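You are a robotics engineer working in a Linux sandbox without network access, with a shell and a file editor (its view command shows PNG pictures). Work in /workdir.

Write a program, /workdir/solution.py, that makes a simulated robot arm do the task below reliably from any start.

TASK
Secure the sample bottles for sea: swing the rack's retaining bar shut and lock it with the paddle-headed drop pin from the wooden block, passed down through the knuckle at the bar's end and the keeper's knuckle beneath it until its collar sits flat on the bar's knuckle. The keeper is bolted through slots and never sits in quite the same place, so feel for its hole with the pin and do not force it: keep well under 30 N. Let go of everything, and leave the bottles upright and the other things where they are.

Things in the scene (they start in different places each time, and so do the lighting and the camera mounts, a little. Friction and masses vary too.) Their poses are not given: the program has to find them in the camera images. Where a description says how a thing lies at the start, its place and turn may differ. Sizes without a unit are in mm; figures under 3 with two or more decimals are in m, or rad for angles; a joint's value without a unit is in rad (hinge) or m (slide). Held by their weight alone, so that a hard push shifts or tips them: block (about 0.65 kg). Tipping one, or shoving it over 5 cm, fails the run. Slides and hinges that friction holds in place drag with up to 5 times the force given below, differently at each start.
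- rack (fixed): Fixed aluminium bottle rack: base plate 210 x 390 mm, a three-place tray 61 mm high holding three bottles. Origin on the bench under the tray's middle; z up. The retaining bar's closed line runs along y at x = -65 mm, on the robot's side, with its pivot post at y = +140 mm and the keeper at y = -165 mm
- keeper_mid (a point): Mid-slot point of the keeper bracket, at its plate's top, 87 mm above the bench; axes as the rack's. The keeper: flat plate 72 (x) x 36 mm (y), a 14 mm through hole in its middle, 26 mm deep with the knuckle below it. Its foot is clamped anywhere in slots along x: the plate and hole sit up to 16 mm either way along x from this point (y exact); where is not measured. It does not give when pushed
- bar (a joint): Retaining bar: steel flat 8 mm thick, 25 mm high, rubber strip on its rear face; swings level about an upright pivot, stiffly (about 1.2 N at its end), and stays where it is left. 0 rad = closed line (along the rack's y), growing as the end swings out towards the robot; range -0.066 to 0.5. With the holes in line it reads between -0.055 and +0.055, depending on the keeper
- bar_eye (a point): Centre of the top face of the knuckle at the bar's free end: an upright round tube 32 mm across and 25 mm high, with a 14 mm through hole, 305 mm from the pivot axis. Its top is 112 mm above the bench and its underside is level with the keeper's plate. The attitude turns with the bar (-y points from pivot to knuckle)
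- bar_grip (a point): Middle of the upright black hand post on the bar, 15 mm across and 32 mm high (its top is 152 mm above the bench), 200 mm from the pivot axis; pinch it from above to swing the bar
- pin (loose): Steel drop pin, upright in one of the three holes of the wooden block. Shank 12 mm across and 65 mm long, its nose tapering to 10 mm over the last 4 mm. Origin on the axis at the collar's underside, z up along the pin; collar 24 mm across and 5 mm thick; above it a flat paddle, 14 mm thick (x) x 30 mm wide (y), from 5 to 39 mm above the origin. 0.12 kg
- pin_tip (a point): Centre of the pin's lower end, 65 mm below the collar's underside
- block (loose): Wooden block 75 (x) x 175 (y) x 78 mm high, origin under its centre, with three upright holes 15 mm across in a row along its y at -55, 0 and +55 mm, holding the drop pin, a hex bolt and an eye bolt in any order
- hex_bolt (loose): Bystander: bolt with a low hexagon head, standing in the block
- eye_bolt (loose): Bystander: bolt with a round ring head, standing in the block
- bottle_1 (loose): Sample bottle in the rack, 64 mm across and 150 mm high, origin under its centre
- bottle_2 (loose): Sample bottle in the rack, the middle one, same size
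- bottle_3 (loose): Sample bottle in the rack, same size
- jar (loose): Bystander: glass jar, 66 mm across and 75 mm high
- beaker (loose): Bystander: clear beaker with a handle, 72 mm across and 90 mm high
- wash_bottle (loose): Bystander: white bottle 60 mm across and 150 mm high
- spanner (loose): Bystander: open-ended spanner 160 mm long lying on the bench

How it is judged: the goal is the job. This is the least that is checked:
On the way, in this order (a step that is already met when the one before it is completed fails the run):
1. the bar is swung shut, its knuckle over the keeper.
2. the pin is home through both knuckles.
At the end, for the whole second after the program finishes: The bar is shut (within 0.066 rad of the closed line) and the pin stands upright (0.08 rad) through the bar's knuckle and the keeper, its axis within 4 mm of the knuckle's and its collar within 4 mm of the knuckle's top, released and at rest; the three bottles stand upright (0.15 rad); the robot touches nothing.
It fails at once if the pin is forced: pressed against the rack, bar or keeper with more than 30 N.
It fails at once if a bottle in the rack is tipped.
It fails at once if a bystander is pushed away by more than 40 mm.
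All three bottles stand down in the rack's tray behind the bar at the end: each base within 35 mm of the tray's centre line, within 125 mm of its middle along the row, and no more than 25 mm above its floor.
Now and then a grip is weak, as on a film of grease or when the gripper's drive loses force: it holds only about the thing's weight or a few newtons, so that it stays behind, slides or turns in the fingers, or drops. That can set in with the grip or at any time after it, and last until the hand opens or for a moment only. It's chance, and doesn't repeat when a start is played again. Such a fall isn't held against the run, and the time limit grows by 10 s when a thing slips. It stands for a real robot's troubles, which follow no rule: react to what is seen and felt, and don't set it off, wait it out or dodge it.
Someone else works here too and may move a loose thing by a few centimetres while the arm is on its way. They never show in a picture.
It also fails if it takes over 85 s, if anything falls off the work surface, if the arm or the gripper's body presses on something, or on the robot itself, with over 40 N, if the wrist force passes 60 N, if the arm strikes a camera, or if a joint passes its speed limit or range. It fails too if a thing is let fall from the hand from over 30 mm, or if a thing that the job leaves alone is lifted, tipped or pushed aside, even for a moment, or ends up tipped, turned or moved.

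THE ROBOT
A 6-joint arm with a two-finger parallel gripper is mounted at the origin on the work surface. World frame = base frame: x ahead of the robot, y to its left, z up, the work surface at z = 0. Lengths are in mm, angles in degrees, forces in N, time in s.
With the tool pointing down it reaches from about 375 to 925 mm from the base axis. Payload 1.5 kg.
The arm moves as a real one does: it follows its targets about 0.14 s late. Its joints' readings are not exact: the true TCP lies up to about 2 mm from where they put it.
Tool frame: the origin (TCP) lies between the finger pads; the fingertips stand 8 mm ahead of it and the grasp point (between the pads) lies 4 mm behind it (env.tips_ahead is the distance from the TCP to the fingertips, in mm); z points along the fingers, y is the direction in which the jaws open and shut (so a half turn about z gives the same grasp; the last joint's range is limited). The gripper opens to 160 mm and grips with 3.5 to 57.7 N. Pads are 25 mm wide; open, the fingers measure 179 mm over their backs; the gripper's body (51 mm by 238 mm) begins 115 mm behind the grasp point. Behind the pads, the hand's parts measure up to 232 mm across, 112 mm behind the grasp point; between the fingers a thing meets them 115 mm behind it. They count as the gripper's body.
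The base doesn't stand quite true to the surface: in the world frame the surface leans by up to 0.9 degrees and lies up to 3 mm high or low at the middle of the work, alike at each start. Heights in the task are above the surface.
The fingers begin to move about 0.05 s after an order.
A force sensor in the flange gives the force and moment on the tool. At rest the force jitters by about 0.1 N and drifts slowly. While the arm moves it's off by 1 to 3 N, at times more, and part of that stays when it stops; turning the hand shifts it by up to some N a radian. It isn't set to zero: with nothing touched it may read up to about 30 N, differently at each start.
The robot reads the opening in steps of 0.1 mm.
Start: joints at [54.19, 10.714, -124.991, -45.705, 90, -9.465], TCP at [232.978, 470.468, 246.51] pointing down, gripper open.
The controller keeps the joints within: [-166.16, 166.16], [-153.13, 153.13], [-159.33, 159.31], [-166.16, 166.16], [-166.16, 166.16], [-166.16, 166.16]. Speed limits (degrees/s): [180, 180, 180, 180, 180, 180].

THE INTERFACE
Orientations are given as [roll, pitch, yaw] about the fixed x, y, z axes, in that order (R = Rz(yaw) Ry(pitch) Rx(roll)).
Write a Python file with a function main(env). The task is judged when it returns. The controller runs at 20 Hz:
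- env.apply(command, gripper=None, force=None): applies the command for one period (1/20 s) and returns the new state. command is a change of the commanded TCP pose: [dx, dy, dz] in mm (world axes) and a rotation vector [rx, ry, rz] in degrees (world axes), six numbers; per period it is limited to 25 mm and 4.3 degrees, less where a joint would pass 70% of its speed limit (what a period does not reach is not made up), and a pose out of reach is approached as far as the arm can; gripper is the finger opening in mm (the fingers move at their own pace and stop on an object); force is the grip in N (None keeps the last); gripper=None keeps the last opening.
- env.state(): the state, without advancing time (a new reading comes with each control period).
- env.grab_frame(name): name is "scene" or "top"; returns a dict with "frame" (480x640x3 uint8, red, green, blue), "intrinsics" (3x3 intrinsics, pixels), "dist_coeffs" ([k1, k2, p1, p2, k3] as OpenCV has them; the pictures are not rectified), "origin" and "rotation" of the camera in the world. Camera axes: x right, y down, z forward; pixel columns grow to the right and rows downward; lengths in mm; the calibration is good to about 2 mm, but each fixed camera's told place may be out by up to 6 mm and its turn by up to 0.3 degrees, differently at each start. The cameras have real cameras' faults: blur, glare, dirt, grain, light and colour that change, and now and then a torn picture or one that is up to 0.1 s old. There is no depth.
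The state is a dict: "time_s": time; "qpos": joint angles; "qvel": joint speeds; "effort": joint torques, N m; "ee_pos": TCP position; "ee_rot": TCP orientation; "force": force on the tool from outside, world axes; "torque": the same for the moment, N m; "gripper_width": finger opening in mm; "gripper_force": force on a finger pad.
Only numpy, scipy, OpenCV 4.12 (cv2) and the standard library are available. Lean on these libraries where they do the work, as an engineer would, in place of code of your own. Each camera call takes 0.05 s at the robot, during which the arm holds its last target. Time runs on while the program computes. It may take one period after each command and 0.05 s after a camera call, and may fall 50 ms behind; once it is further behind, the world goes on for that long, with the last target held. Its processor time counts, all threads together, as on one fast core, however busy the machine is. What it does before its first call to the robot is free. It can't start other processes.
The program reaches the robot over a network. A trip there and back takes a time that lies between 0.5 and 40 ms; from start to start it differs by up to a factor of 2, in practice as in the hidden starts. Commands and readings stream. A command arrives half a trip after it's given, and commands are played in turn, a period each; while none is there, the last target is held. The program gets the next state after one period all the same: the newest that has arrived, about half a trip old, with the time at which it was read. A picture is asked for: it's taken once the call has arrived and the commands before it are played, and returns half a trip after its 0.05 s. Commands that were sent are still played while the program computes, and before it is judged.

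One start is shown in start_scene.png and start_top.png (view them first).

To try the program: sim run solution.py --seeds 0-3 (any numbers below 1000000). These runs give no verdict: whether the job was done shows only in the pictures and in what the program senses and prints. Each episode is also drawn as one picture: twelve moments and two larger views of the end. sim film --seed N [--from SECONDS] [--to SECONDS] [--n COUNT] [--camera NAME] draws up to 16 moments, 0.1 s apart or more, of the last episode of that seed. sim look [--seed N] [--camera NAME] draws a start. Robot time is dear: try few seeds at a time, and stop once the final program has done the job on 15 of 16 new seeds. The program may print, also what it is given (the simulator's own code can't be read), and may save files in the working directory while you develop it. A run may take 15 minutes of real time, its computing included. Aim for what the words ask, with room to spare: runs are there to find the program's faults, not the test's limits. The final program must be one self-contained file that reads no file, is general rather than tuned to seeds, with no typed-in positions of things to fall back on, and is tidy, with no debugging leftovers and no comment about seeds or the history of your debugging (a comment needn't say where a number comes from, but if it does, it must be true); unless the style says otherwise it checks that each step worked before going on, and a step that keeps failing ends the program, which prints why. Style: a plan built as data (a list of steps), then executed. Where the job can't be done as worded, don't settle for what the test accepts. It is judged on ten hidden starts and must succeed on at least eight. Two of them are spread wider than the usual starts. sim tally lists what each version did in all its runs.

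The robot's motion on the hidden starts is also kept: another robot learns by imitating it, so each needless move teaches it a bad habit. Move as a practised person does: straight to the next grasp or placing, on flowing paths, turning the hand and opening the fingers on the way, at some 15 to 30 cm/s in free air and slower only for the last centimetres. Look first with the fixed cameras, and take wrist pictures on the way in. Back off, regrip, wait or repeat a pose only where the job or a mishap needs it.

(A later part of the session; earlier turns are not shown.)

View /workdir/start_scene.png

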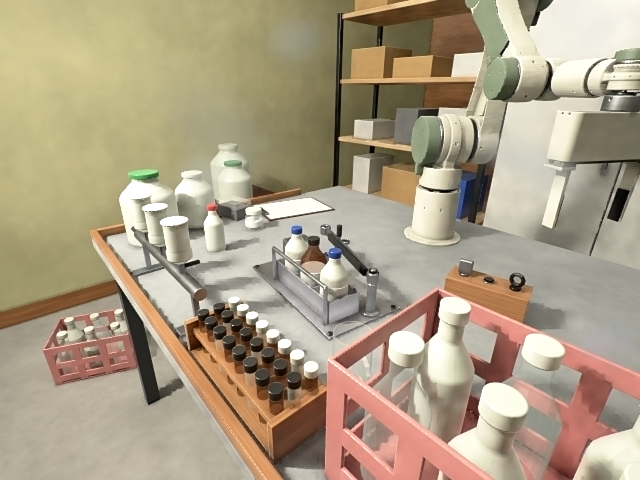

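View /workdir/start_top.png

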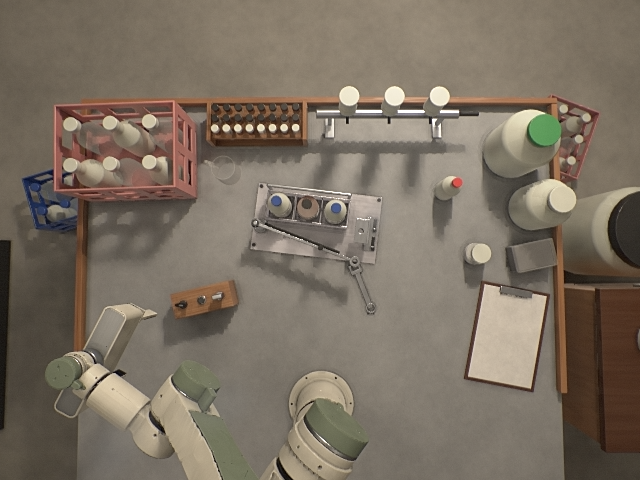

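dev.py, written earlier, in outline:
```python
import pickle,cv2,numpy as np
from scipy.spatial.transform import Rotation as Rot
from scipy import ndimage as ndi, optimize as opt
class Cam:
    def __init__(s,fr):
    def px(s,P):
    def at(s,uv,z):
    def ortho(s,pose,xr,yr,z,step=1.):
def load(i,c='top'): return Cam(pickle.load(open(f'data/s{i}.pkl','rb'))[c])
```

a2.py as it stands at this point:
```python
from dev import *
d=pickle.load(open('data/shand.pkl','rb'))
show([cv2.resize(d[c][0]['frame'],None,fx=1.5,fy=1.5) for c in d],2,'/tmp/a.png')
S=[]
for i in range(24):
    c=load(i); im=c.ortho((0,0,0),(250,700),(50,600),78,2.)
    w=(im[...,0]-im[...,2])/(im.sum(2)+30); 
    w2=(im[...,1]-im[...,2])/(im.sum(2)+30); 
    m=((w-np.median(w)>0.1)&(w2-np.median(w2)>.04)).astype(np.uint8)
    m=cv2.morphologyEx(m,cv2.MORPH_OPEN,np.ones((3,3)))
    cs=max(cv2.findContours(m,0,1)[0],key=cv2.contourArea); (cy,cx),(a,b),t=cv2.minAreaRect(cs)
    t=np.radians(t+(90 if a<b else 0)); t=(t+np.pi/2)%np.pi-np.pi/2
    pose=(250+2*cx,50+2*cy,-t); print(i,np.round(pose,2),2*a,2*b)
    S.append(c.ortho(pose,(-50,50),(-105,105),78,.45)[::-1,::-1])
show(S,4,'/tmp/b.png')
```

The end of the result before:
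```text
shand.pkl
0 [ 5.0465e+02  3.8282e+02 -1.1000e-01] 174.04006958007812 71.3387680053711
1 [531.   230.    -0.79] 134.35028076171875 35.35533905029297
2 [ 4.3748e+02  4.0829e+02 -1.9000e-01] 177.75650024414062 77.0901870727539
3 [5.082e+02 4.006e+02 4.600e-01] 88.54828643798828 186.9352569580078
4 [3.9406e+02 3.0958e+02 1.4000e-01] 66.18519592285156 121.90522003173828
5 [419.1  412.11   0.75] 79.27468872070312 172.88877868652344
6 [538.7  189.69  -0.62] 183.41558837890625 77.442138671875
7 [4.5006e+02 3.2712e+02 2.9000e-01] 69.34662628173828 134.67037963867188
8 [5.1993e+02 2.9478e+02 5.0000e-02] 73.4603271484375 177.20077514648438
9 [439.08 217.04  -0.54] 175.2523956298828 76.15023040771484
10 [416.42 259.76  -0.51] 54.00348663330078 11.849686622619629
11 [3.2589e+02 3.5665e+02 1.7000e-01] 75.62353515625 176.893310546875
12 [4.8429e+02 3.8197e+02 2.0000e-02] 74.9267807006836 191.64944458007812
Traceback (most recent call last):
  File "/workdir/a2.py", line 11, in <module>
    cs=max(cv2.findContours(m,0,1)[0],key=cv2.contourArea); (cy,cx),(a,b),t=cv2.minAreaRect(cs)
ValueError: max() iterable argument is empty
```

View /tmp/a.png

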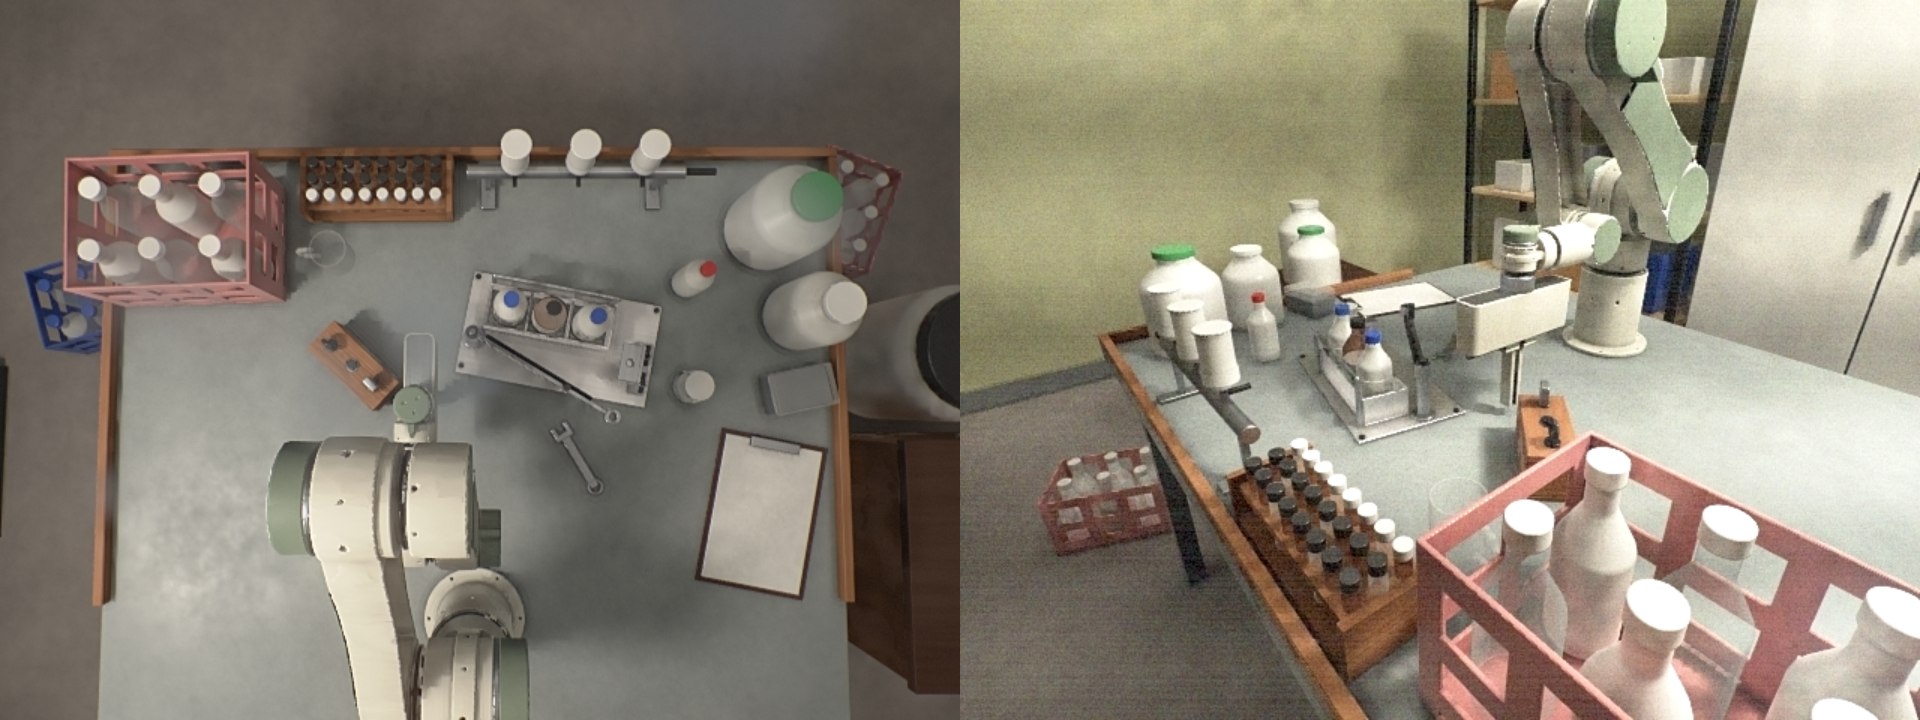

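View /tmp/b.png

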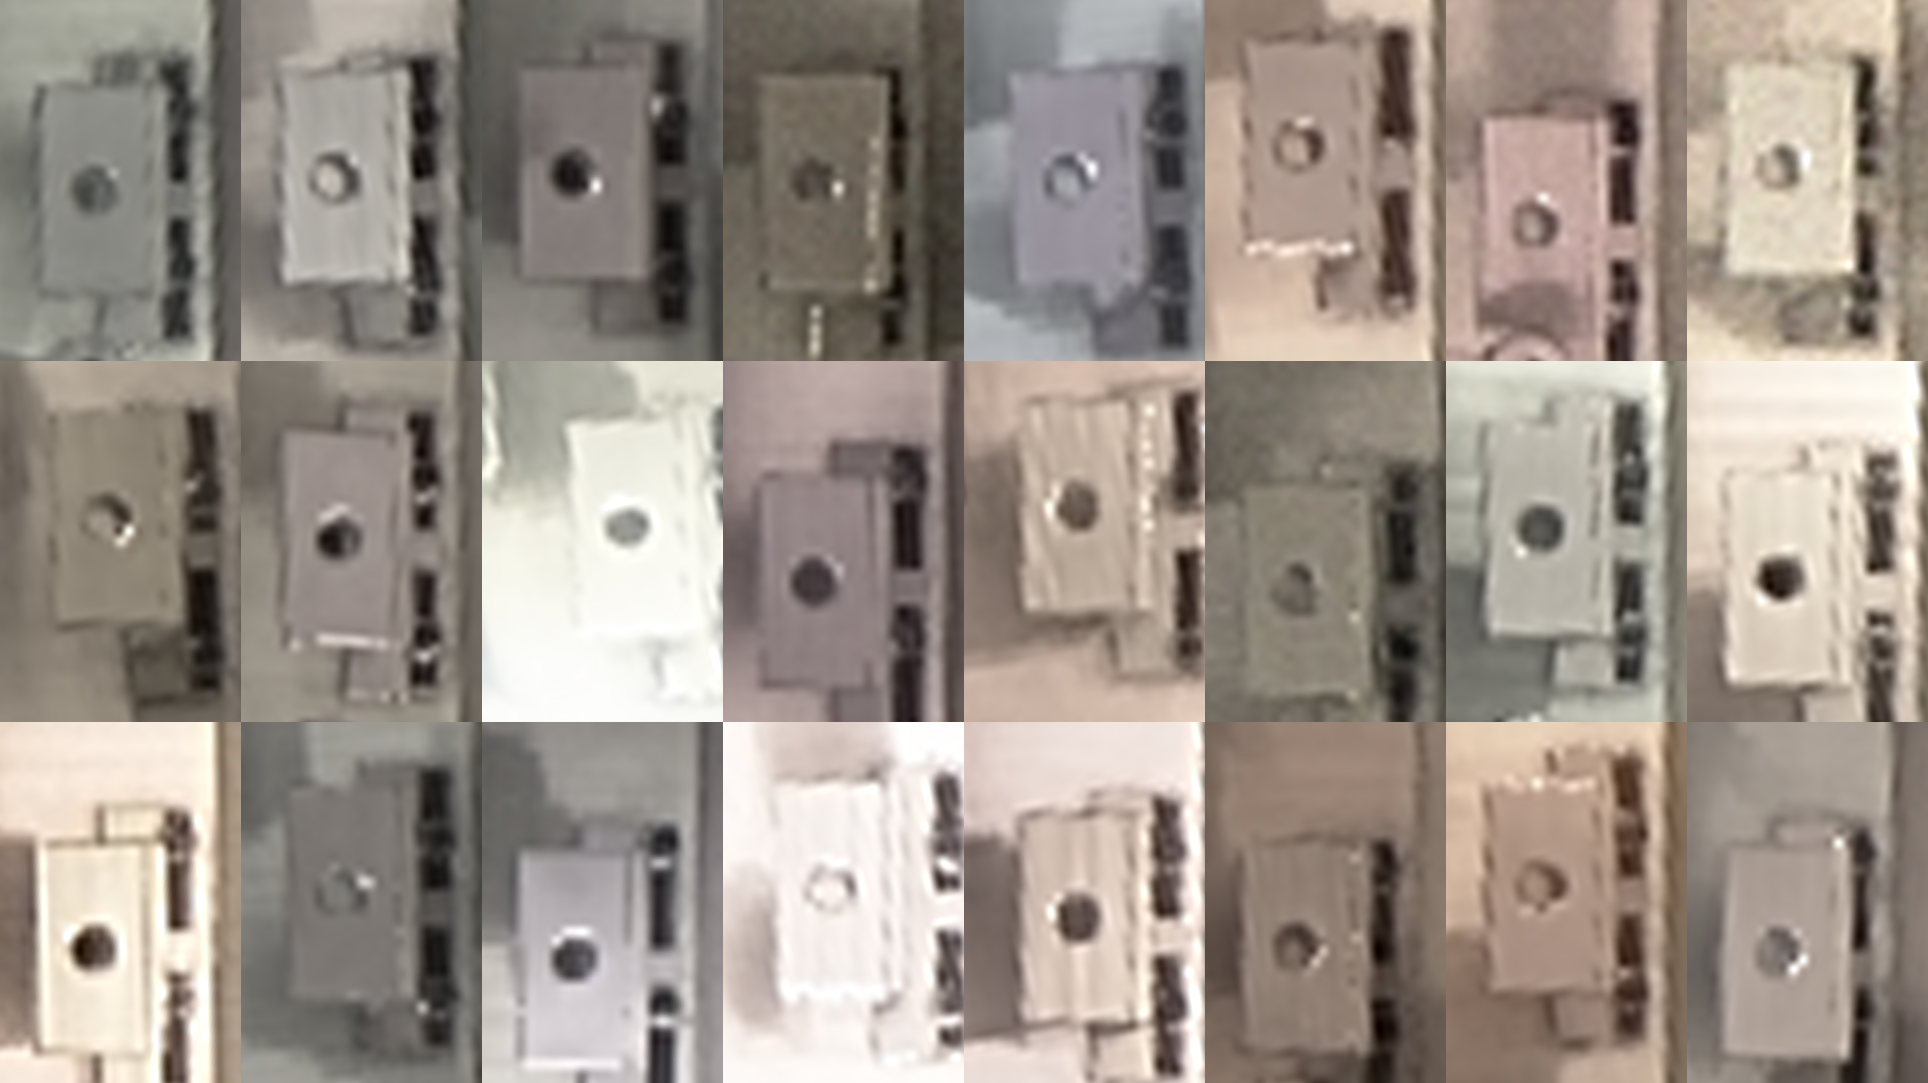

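```bash
cd /workdir; cat > a2.py <<'E'
from dev import *
import time
def rot(a): return np.array([[np.cos(a),-np.sin(a)],[np.sin(a),np.cos(a)]])
def bench(x,y): return -2.2-0.0004*x+0.0092*y
def wood(im): 
    s=im.sum(-1)+30
    return (im[...,0]-im[...,2])/s
def findblock(c):
    w=wood(c.ortho((0,0,0),(100,850),(-500,700),70,5.)); w=w-np.median(w)
    w=np.clip(w,0,.2).astype(np.float32)
    g=np.stack(np.meshgrid(np.arange(-25,26)*5.,np.arange(-25,26)*5.,indexing='ij'),-1); best=(-9,)
    for a in np.radians(np.arange(-90,90,7.5)):
        q=np.abs(g@rot(a)); ins=(q<[38,88]).all(-1); out=(q<[62,112]).all(-1)&~(q<[46,96]).all(-1)
        r=cv2.filter2D(w,-1,(ins/ins.sum()-1.5*out/out.sum()).astype(np.float32)); k=np.unravel_index(r.argmax(),r.shape)
        best=max(best,(r[k],100+5*k[0],-500+5*k[1],a))
    W=cv2.GaussianBlur(wood(c.im),(0,0),.7)
    corners=np.array([(x,y) for x in(-37.5,37.5) for y in(-87.5,87.5)])
    def score(p):
        xy=p[:2]+corners@rot(p[2]/100).T; z=bench(*p[:2])
        uv=c.px(np.r_[np.c_[xy,np.full(4,z)],np.c_[xy,np.full(4,z+78)]]).astype(np.float32)
        h=cv2.convexHull(uv)[:,0]; e=np.roll(h,-1,0)-h; L=np.hypot(*e.T); n=np.c_[e[:,1],-e[:,0]]/L[:,None]
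        P=h[:,None]+e[:,None]*np.linspace(.04,.96,24)[:,None]
        f=lambda Q:ndi.map_coordinates(W,[Q[...,1],Q[...,0]],order=1)
        return -((f(P-n[:,None])-f(P+n[:,None])).mean(1)@L)/L.sum()
    p=np.array(best[1:])*[1,1,100]
    for s in (5,1.5): r=opt.minimize(score,p,method='Nelder-Mead',options=dict(initial_simplex=p+np.r_[np.zeros((1,3)),s*np.eye(3)],xatol=.05,fatol=1)); p=r.x
    return p/[1,1,100],best[0],-r.fun
if __name__=='__main__':
  S=[];B=[];PP=[]
  for i in range(24):
    c=load(i);t=time.time();p,a,b=findblock(c);print(i,p.round(2),round(a,3),round(b,3),round(time.time()-t,3));PP.append(p)
    o=c.ortho(p,(-50,50),(-105,105),78+bench(*p[:2]),.45)[::-1,::-1].copy()
    for y in(-55,0,55): cv2.circle(o,(int((105-y)/.45),111),2,(0,255,0),-1)
    cv2.rectangle(o,(39,28),(428,194),(0,255,0),1)
    S.append(o)
    B.append(c.ortho((0,0,0),(-40,120),(-120,120),12,.7)[::-1,::-1])
  np.save('blocks.npy',PP)
  show(S,4,'/tmp/b.png');show(B,5,'/tmp/a.png')
E
python3 a2.py
```

View /tmp/a.png

View /tmp/b.png

```text
0 [ 5.0560e+02  3.8545e+02 -1.1000e-01] 0.118 0.067 0.101
1 [504.49 234.05  -0.76] 0.109 0.058 0.085
2 [ 4.3796e+02  4.1104e+02 -2.1000e-01] 0.123 0.066 0.093
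3 [5.1361e+02 4.1280e+02 4.5000e-01] 0.11 0.074 0.091
4 [3.8944e+02 3.3317e+02 1.6000e-01] 0.082 0.044 0.089
5 [419.44 414.24   0.74] 0.139 0.064 0.089
6 [540.59 194.27  -0.63] 0.158 0.091 0.096
7 [4.4701e+02 3.4373e+02 2.8000e-01] 0.091 0.051 0.091
8 [5.2242e+02 2.9897e+02 4.0000e-02] 0.129 0.059 0.092
9 [439.2  222.92  -0.54] 0.148 0.075 0.09
10 [407.72 205.24  -0.57] 0.098 0.057 0.091
11 [3.2492e+02 3.5958e+02 1.6000e-01] 0.133 0.076 0.09
12 [4.8466e+02 3.9302e+02 1.0000e-02] 0.15 0.093 0.09
13 [ 4.7825e+02  2.8912e+02 -2.7000e-01] 0.08 0.047 0.09
14 [5.3603e+02 2.2743e+02 4.2000e-01] 0.102 0.048 0.087
15 [405.65 385.74   0.61] 0.125 0.066 0.087
16 [471.8  199.    -0.54] 0.157 0.076 0.088
17 [3.7409e+02 3.2098e+02 3.4000e-01] 0.095 0.054 0.087
18 [3.2492e+02 3.7387e+02 1.2000e-01] 0.129 0.071 0.085
19 [5.0507e+02 3.4635e+02 1.3000e-01] 0.125 0.062 0.085
20 [484.74 239.04  -0.77] 0.156 0.071 0.086
21 [ 5.7241e+02  1.8544e+02 -5.6000e-01] 0.123 0.057 0.087
22 [ 4.6976e+02  2.7446e+02 -2.0000e-01] 0.126 0.064 0.088
23 [ 4.5352e+02  3.4687e+02 -2.0000e-01] 0.125 0.066 0.087
```

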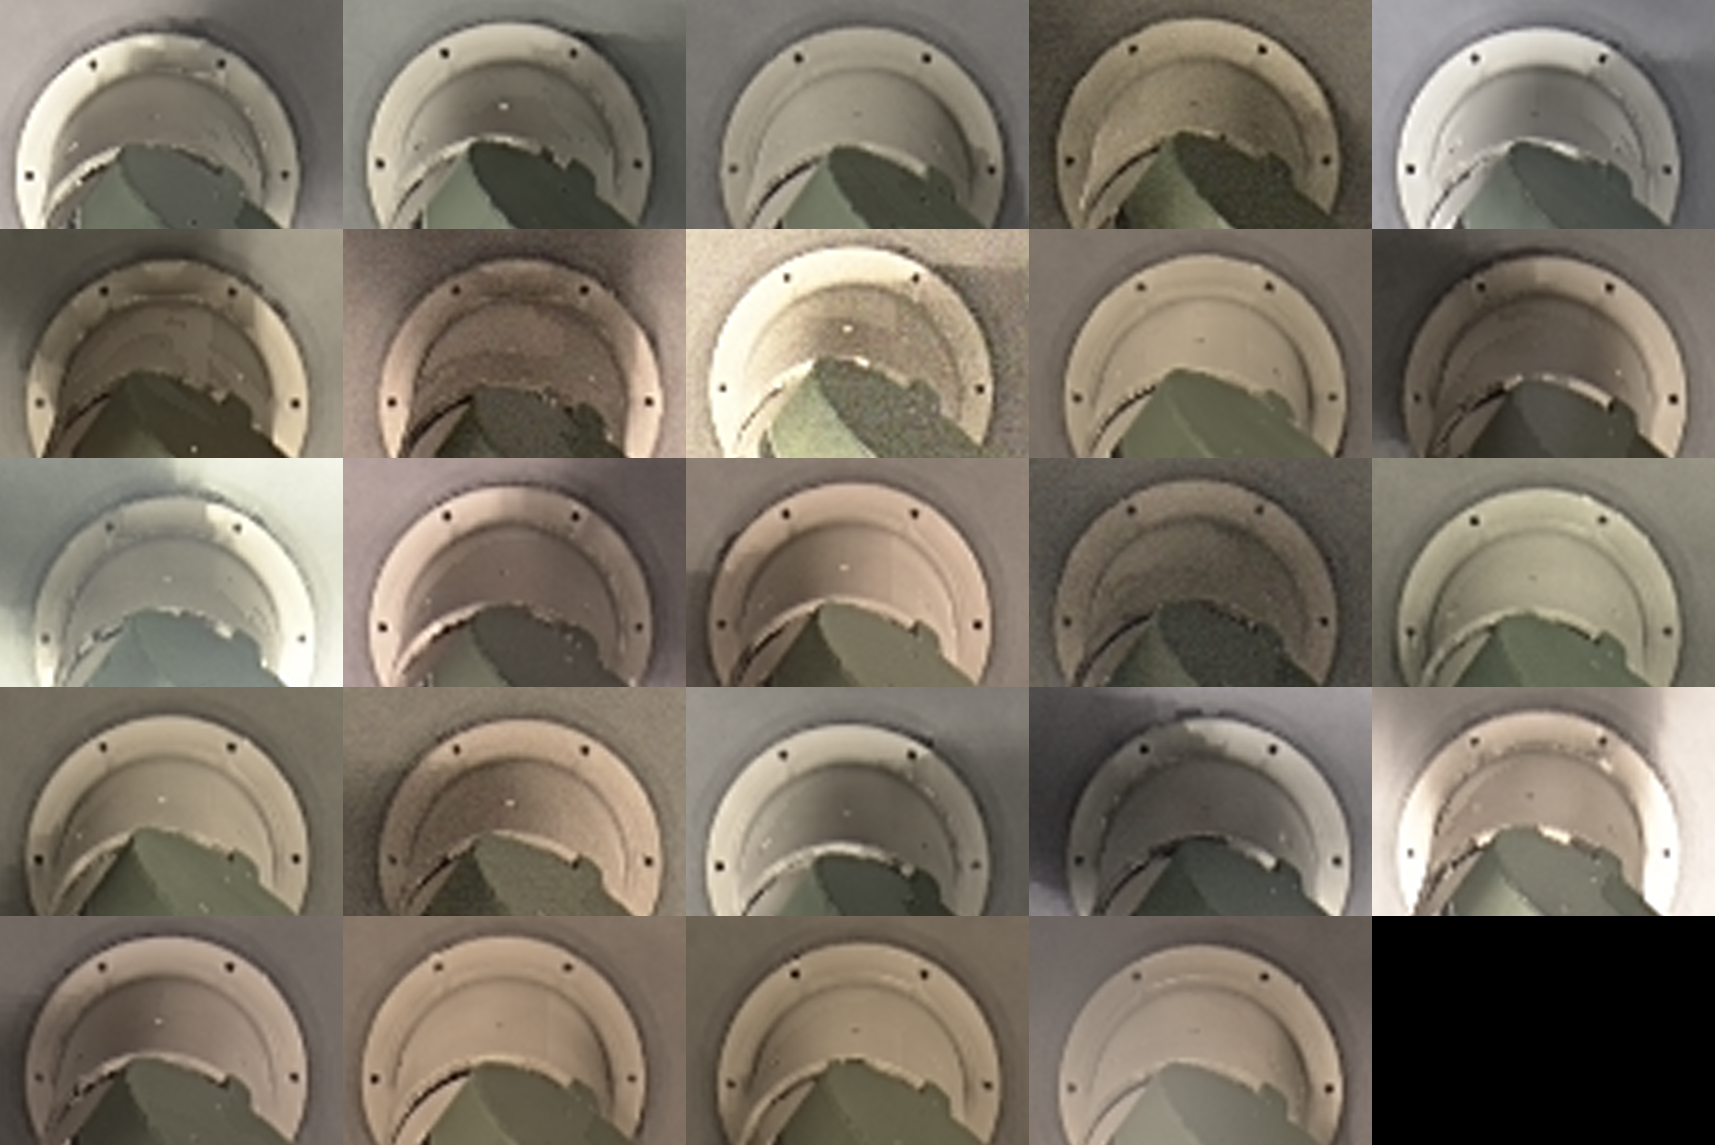

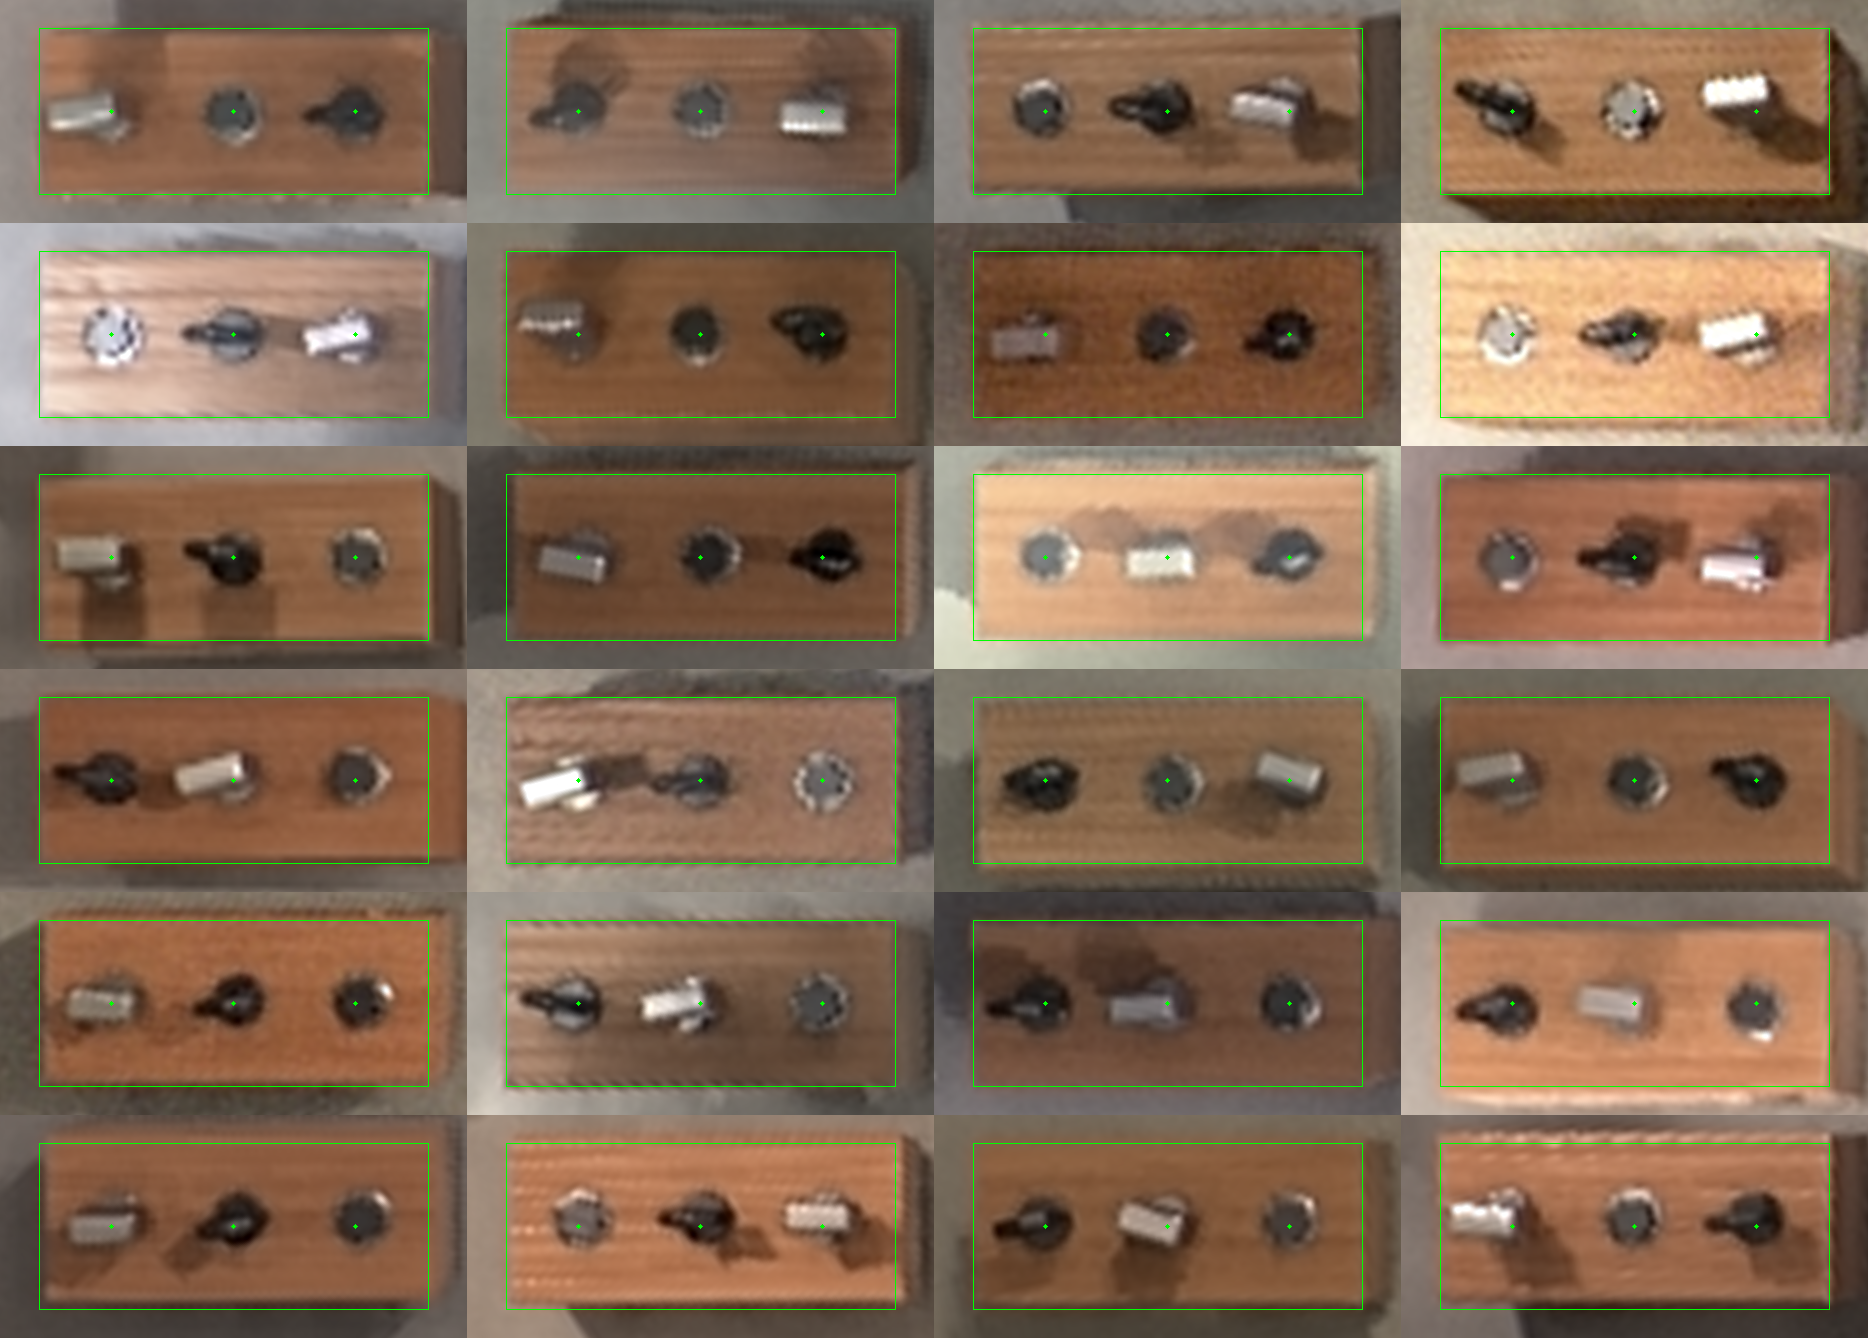

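```bash
cd /workdir; cat > a3.py <<'E'
from dev import *
from a2 import rot,bench
poses=np.load('poses.npy')
def samp(c,img,xy,z):
    uv=c.px(np.concatenate([xy,np.broadcast_to(z,xy.shape[:-1])[...,None]],-1)); return ndi.map_coordinates(img,[uv[...,1],uv[...,0]],order=1)
def spot(c,D,xy,z,r):
    for rr,st in((r,1.),(1.5,.1)):
        g=np.stack(np.meshgrid(*[np.arange(-rr,rr+.01,st)]*2),-1).reshape(-1,2)+xy
        uv=c.px(np.c_[g,np.full(len(g),z)]); v=ndi.map_coordinates(D,[uv[:,1],uv[:,0]],order=3); xy=g[v.argmin()]
    return xy
SC=np.array([(-128,154),(58,-212),(58,154)],float)
A=[];Bb=[];KK=[];PV=[];RR=[]
for i in range(24):
    c=load(i); L=np.log(c.im.mean(2)+10); D=ndi.gaussian_filter(L,.9)-ndi.gaussian_filter(L,2)
    H=90*np.array([(np.cos(a),np.sin(a)) for a in np.radians([-90,-30,30,90])])
    g=np.stack(np.meshgrid(*[np.arange(-16,16.1,1)]*2),-1).reshape(-1,1,2); o=g[samp(c,D,g+H,12.).sum(1).argmin(),0]
    Hs=np.array([spot(c,D,h+o,12,2) for h in H]); e=Hs-H; RR.append(e)
    p=poses[i]; R=rot(p[2])
    g=np.stack(np.meshgrid(*[np.arange(-22,22.1,1)]*2),-1).reshape(-1,1,2)
    W=[]
    for s in SC:
        w=p[:2]+R@s; W.append(spot(c,D,w,bench(*w)+9,22 if i in(10,20,12) else 9))
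    W=np.array(W);a=W-W.mean(0);bb=SC-SC.mean(0); yaw=np.arctan2((bb[:,0]*a[:,1]-bb[:,1]*a[:,0]).sum(),(a*bb).sum())
    p=np.r_[W.mean(0)-rot(yaw)@SC.mean(0),yaw];R=rot(yaw);poses[i]=p
    w=lambda q:p[:2]+q@R.T
    gy,gx=np.gradient(ndi.gaussian_filter(L,.5)); G=np.sqrt(np.hypot(gx,gy))
    ring=np.array([(np.cos(a),np.sin(a)) for a in np.arange(32)*np.pi/16])
    g=np.stack(np.meshgrid(np.arange(-90,-40,.25),np.arange(-175,-155,.25)),-1).reshape(-1,1,2); z=bench(*w(np.array([-65,-165])))
    v=samp(c,G,w(g+7*ring),z+87).mean(1)-samp(c,G,w(g+13*ring),z+87).mean(1); k=g[v.argmax(),0]
    an=np.arange(.1,.5,.001);best=None
    dirs=np.c_[-np.sin(an),-np.cos(an)];nrm=np.c_[np.cos(an),-np.sin(an)]
    pv=np.array([-65,140]);r=np.arange(40,240,4.)[:,None]
    f=lambda o:samp(c,L,w(pv+dirs[:,None]*r+nrm[:,None]*o),z+112).mean(1)
    a=an[(2*f(7)-f(1)-f(13)).argmin()]
    eye=pv+305*np.array([-np.sin(a),-np.cos(a)])
    g=np.stack(np.meshgrid(*[np.arange(-7,7,.25)]*2),-1).reshape(-1,1,2)+eye
    v=samp(c,G,w(g+7*ring),z+112).mean(1)+samp(c,G,w(g+16*ring),z+112).mean(1); ee=g[v.argmax(),0]
    print(i,'base',e.mean(0).round(1),(e-e.mean(0)).std().round(2),'scr',np.hypot(*(W[0]-W[2])).round(1),np.hypot(*(W[1]-W[2])).round(1),'keep',k,'bar',round(a,3),'eye',(ee-eye).round(1))
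    A.append(c.ortho(np.r_[w(pv),yaw-a],(-30,30),(-330,30),z+112,.25)[::-1,::-1])
    KK.append(c.ortho(np.r_[w(k),yaw],(-55,55),(-45,45),z+87,.4)[::-1,::-1])
RR=np.array(RR);print(RR.mean(0),RR.mean(1).std(0))
np.save('poses.npy',poses)
m=np.mean(A,0);
for y in(0,-200,-305): cv2.circle(m,(int((30-y)*4),120),2,(0,255,0),-1)
show([m]+A[:4],1,'/tmp/a.png');show(KK,8,'/tmp/b.png')
E
python3 a3.py
```

View /tmp/a.png

View /tmp/b.png

```text
0 base [-2.8  9.6] 0.49 scr 183.7 367.5 keep [ -69.5 -165.5] bar 0.231 eye [ 2.  -2.2]
1 base [4.7 3.5] 0.22 scr 184.9 368.5 keep [ -65.25 -166.  ] bar 0.36 eye [-0.2 -1.2]
2 base [ 0.8 -3.9] 0.25 scr 184.1 370.0 keep [ -63.   -165.25] bar 0.321 eye [6.8 4. ]
3 base [7.2 1.5] 0.24 scr 185.2 370.4 keep [ -66.5 -165.5] bar 0.321 eye [ 1.  -1.8]
4 base [0.8 3. ] 0.39 scr 184.1 368.4 keep [ -65.25 -165.5 ] bar 0.276 eye [ 0.  -2.2]
5 base [-2.1  2.2] 0.51 scr 183.9 367.1 keep [ -51.75 -165.5 ] bar 0.375 eye [ 0.  -1.8]
6 base [-1.2 -4.4] 0.35 scr 185.0 369.8 keep [ -76.   -165.25] bar 0.219 eye [ 0.5 -3.2]
7 base [7.7 3.9] 0.32 scr 184.6 369.7 keep [ -60.75 -165.  ] bar 0.267 eye [ 1.5 -2.2]
8 base [ 1.3 -3.4] 0.55 scr 184.7 368.8 keep [ -57. -166.] bar 0.388 eye [-0.2  2.5]
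9 base [ 1.  -1.7] 0.41 scr 184.9 369.7 keep [ -64.25 -166.  ] bar 0.253 eye [ 0.2 -3.2]
10 base [-6.7 -1.9] 0.24 scr 184.4 369.1 keep [ -66.25 -166.  ] bar 0.323 eye [ 0.  -3.2]
11 base [1.  1.9] 0.42 scr 184.0 368.6 keep [ -76.25 -165.75] bar 0.304 eye [ 2.8 -1. ]
12 base [2.9 4.8] 0.51 scr 184.8 368.7 keep [ -52.75 -166.5 ] bar 0.291 eye [ 1.5 -3. ]
13 base [5.2 3.1] 0.28 scr 185.3 369.3 keep [ -79.75 -166.  ] bar 0.303 eye [ 0.5 -2.5]
14 base [-2.   3.1] 0.42 scr 184.3 369.2 keep [ -61.   -165.75] bar 0.248 eye [ 1.5 -2.2]
15 base [-0.6  2.5] 0.28 scr 184.3 368.5 keep [ -73.5  -166.25] bar 0.272 eye [ 1. -2.]
16 base [-2.2 -4.8] 0.52 scr 184.7 368.8 keep [ -77.5 -166. ] bar 0.327 eye [ 0.5 -2.8]
17 base [-5.8  6.5] 0.45 scr 184.7 368.1 keep [ -62.5 -167. ] bar 0.306 eye [ 0.5 -2.8]
18 base [-1.9 -5.8] 0.26 scr 185.3 369.9 keep [ -83.5  -166.25] bar 0.355 eye [-0.2 -2.5]
19 base [3.6 3. ] 0.21 scr 183.9 367.5 keep [ -60.25 -165.75] bar 0.334 eye [-0.5 -1. ]
20 base [6.6 3.2] 0.64 scr 184.3 367.7 keep [ -68. -166.] bar 0.282 eye [ 1.2 -2. ]
21 base [5.8 7.6] 0.21 scr 185.5 370.2 keep [ -76.5  -165.75] bar 0.248 eye [ 1.8 -2.5]
22 base [ 1.3 -1.7] 0.46 scr 185.0 368.7 keep [ -58.75 -165.75] bar 0.302 eye [ 1.5 -1.8]
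23 base [-0.9 -0.3] 0.33 scr 184.7 369.2 keep [ -79.5 -166. ] bar 0.283 eye [ 1.2 -1.8]
[[1.11666667 1.70833333]
 [0.80416667 1.43333333]
 [0.89166667 1.1125    ]
 [1.16666667 0.96666667]] [3.80792744 3.97144088]
```

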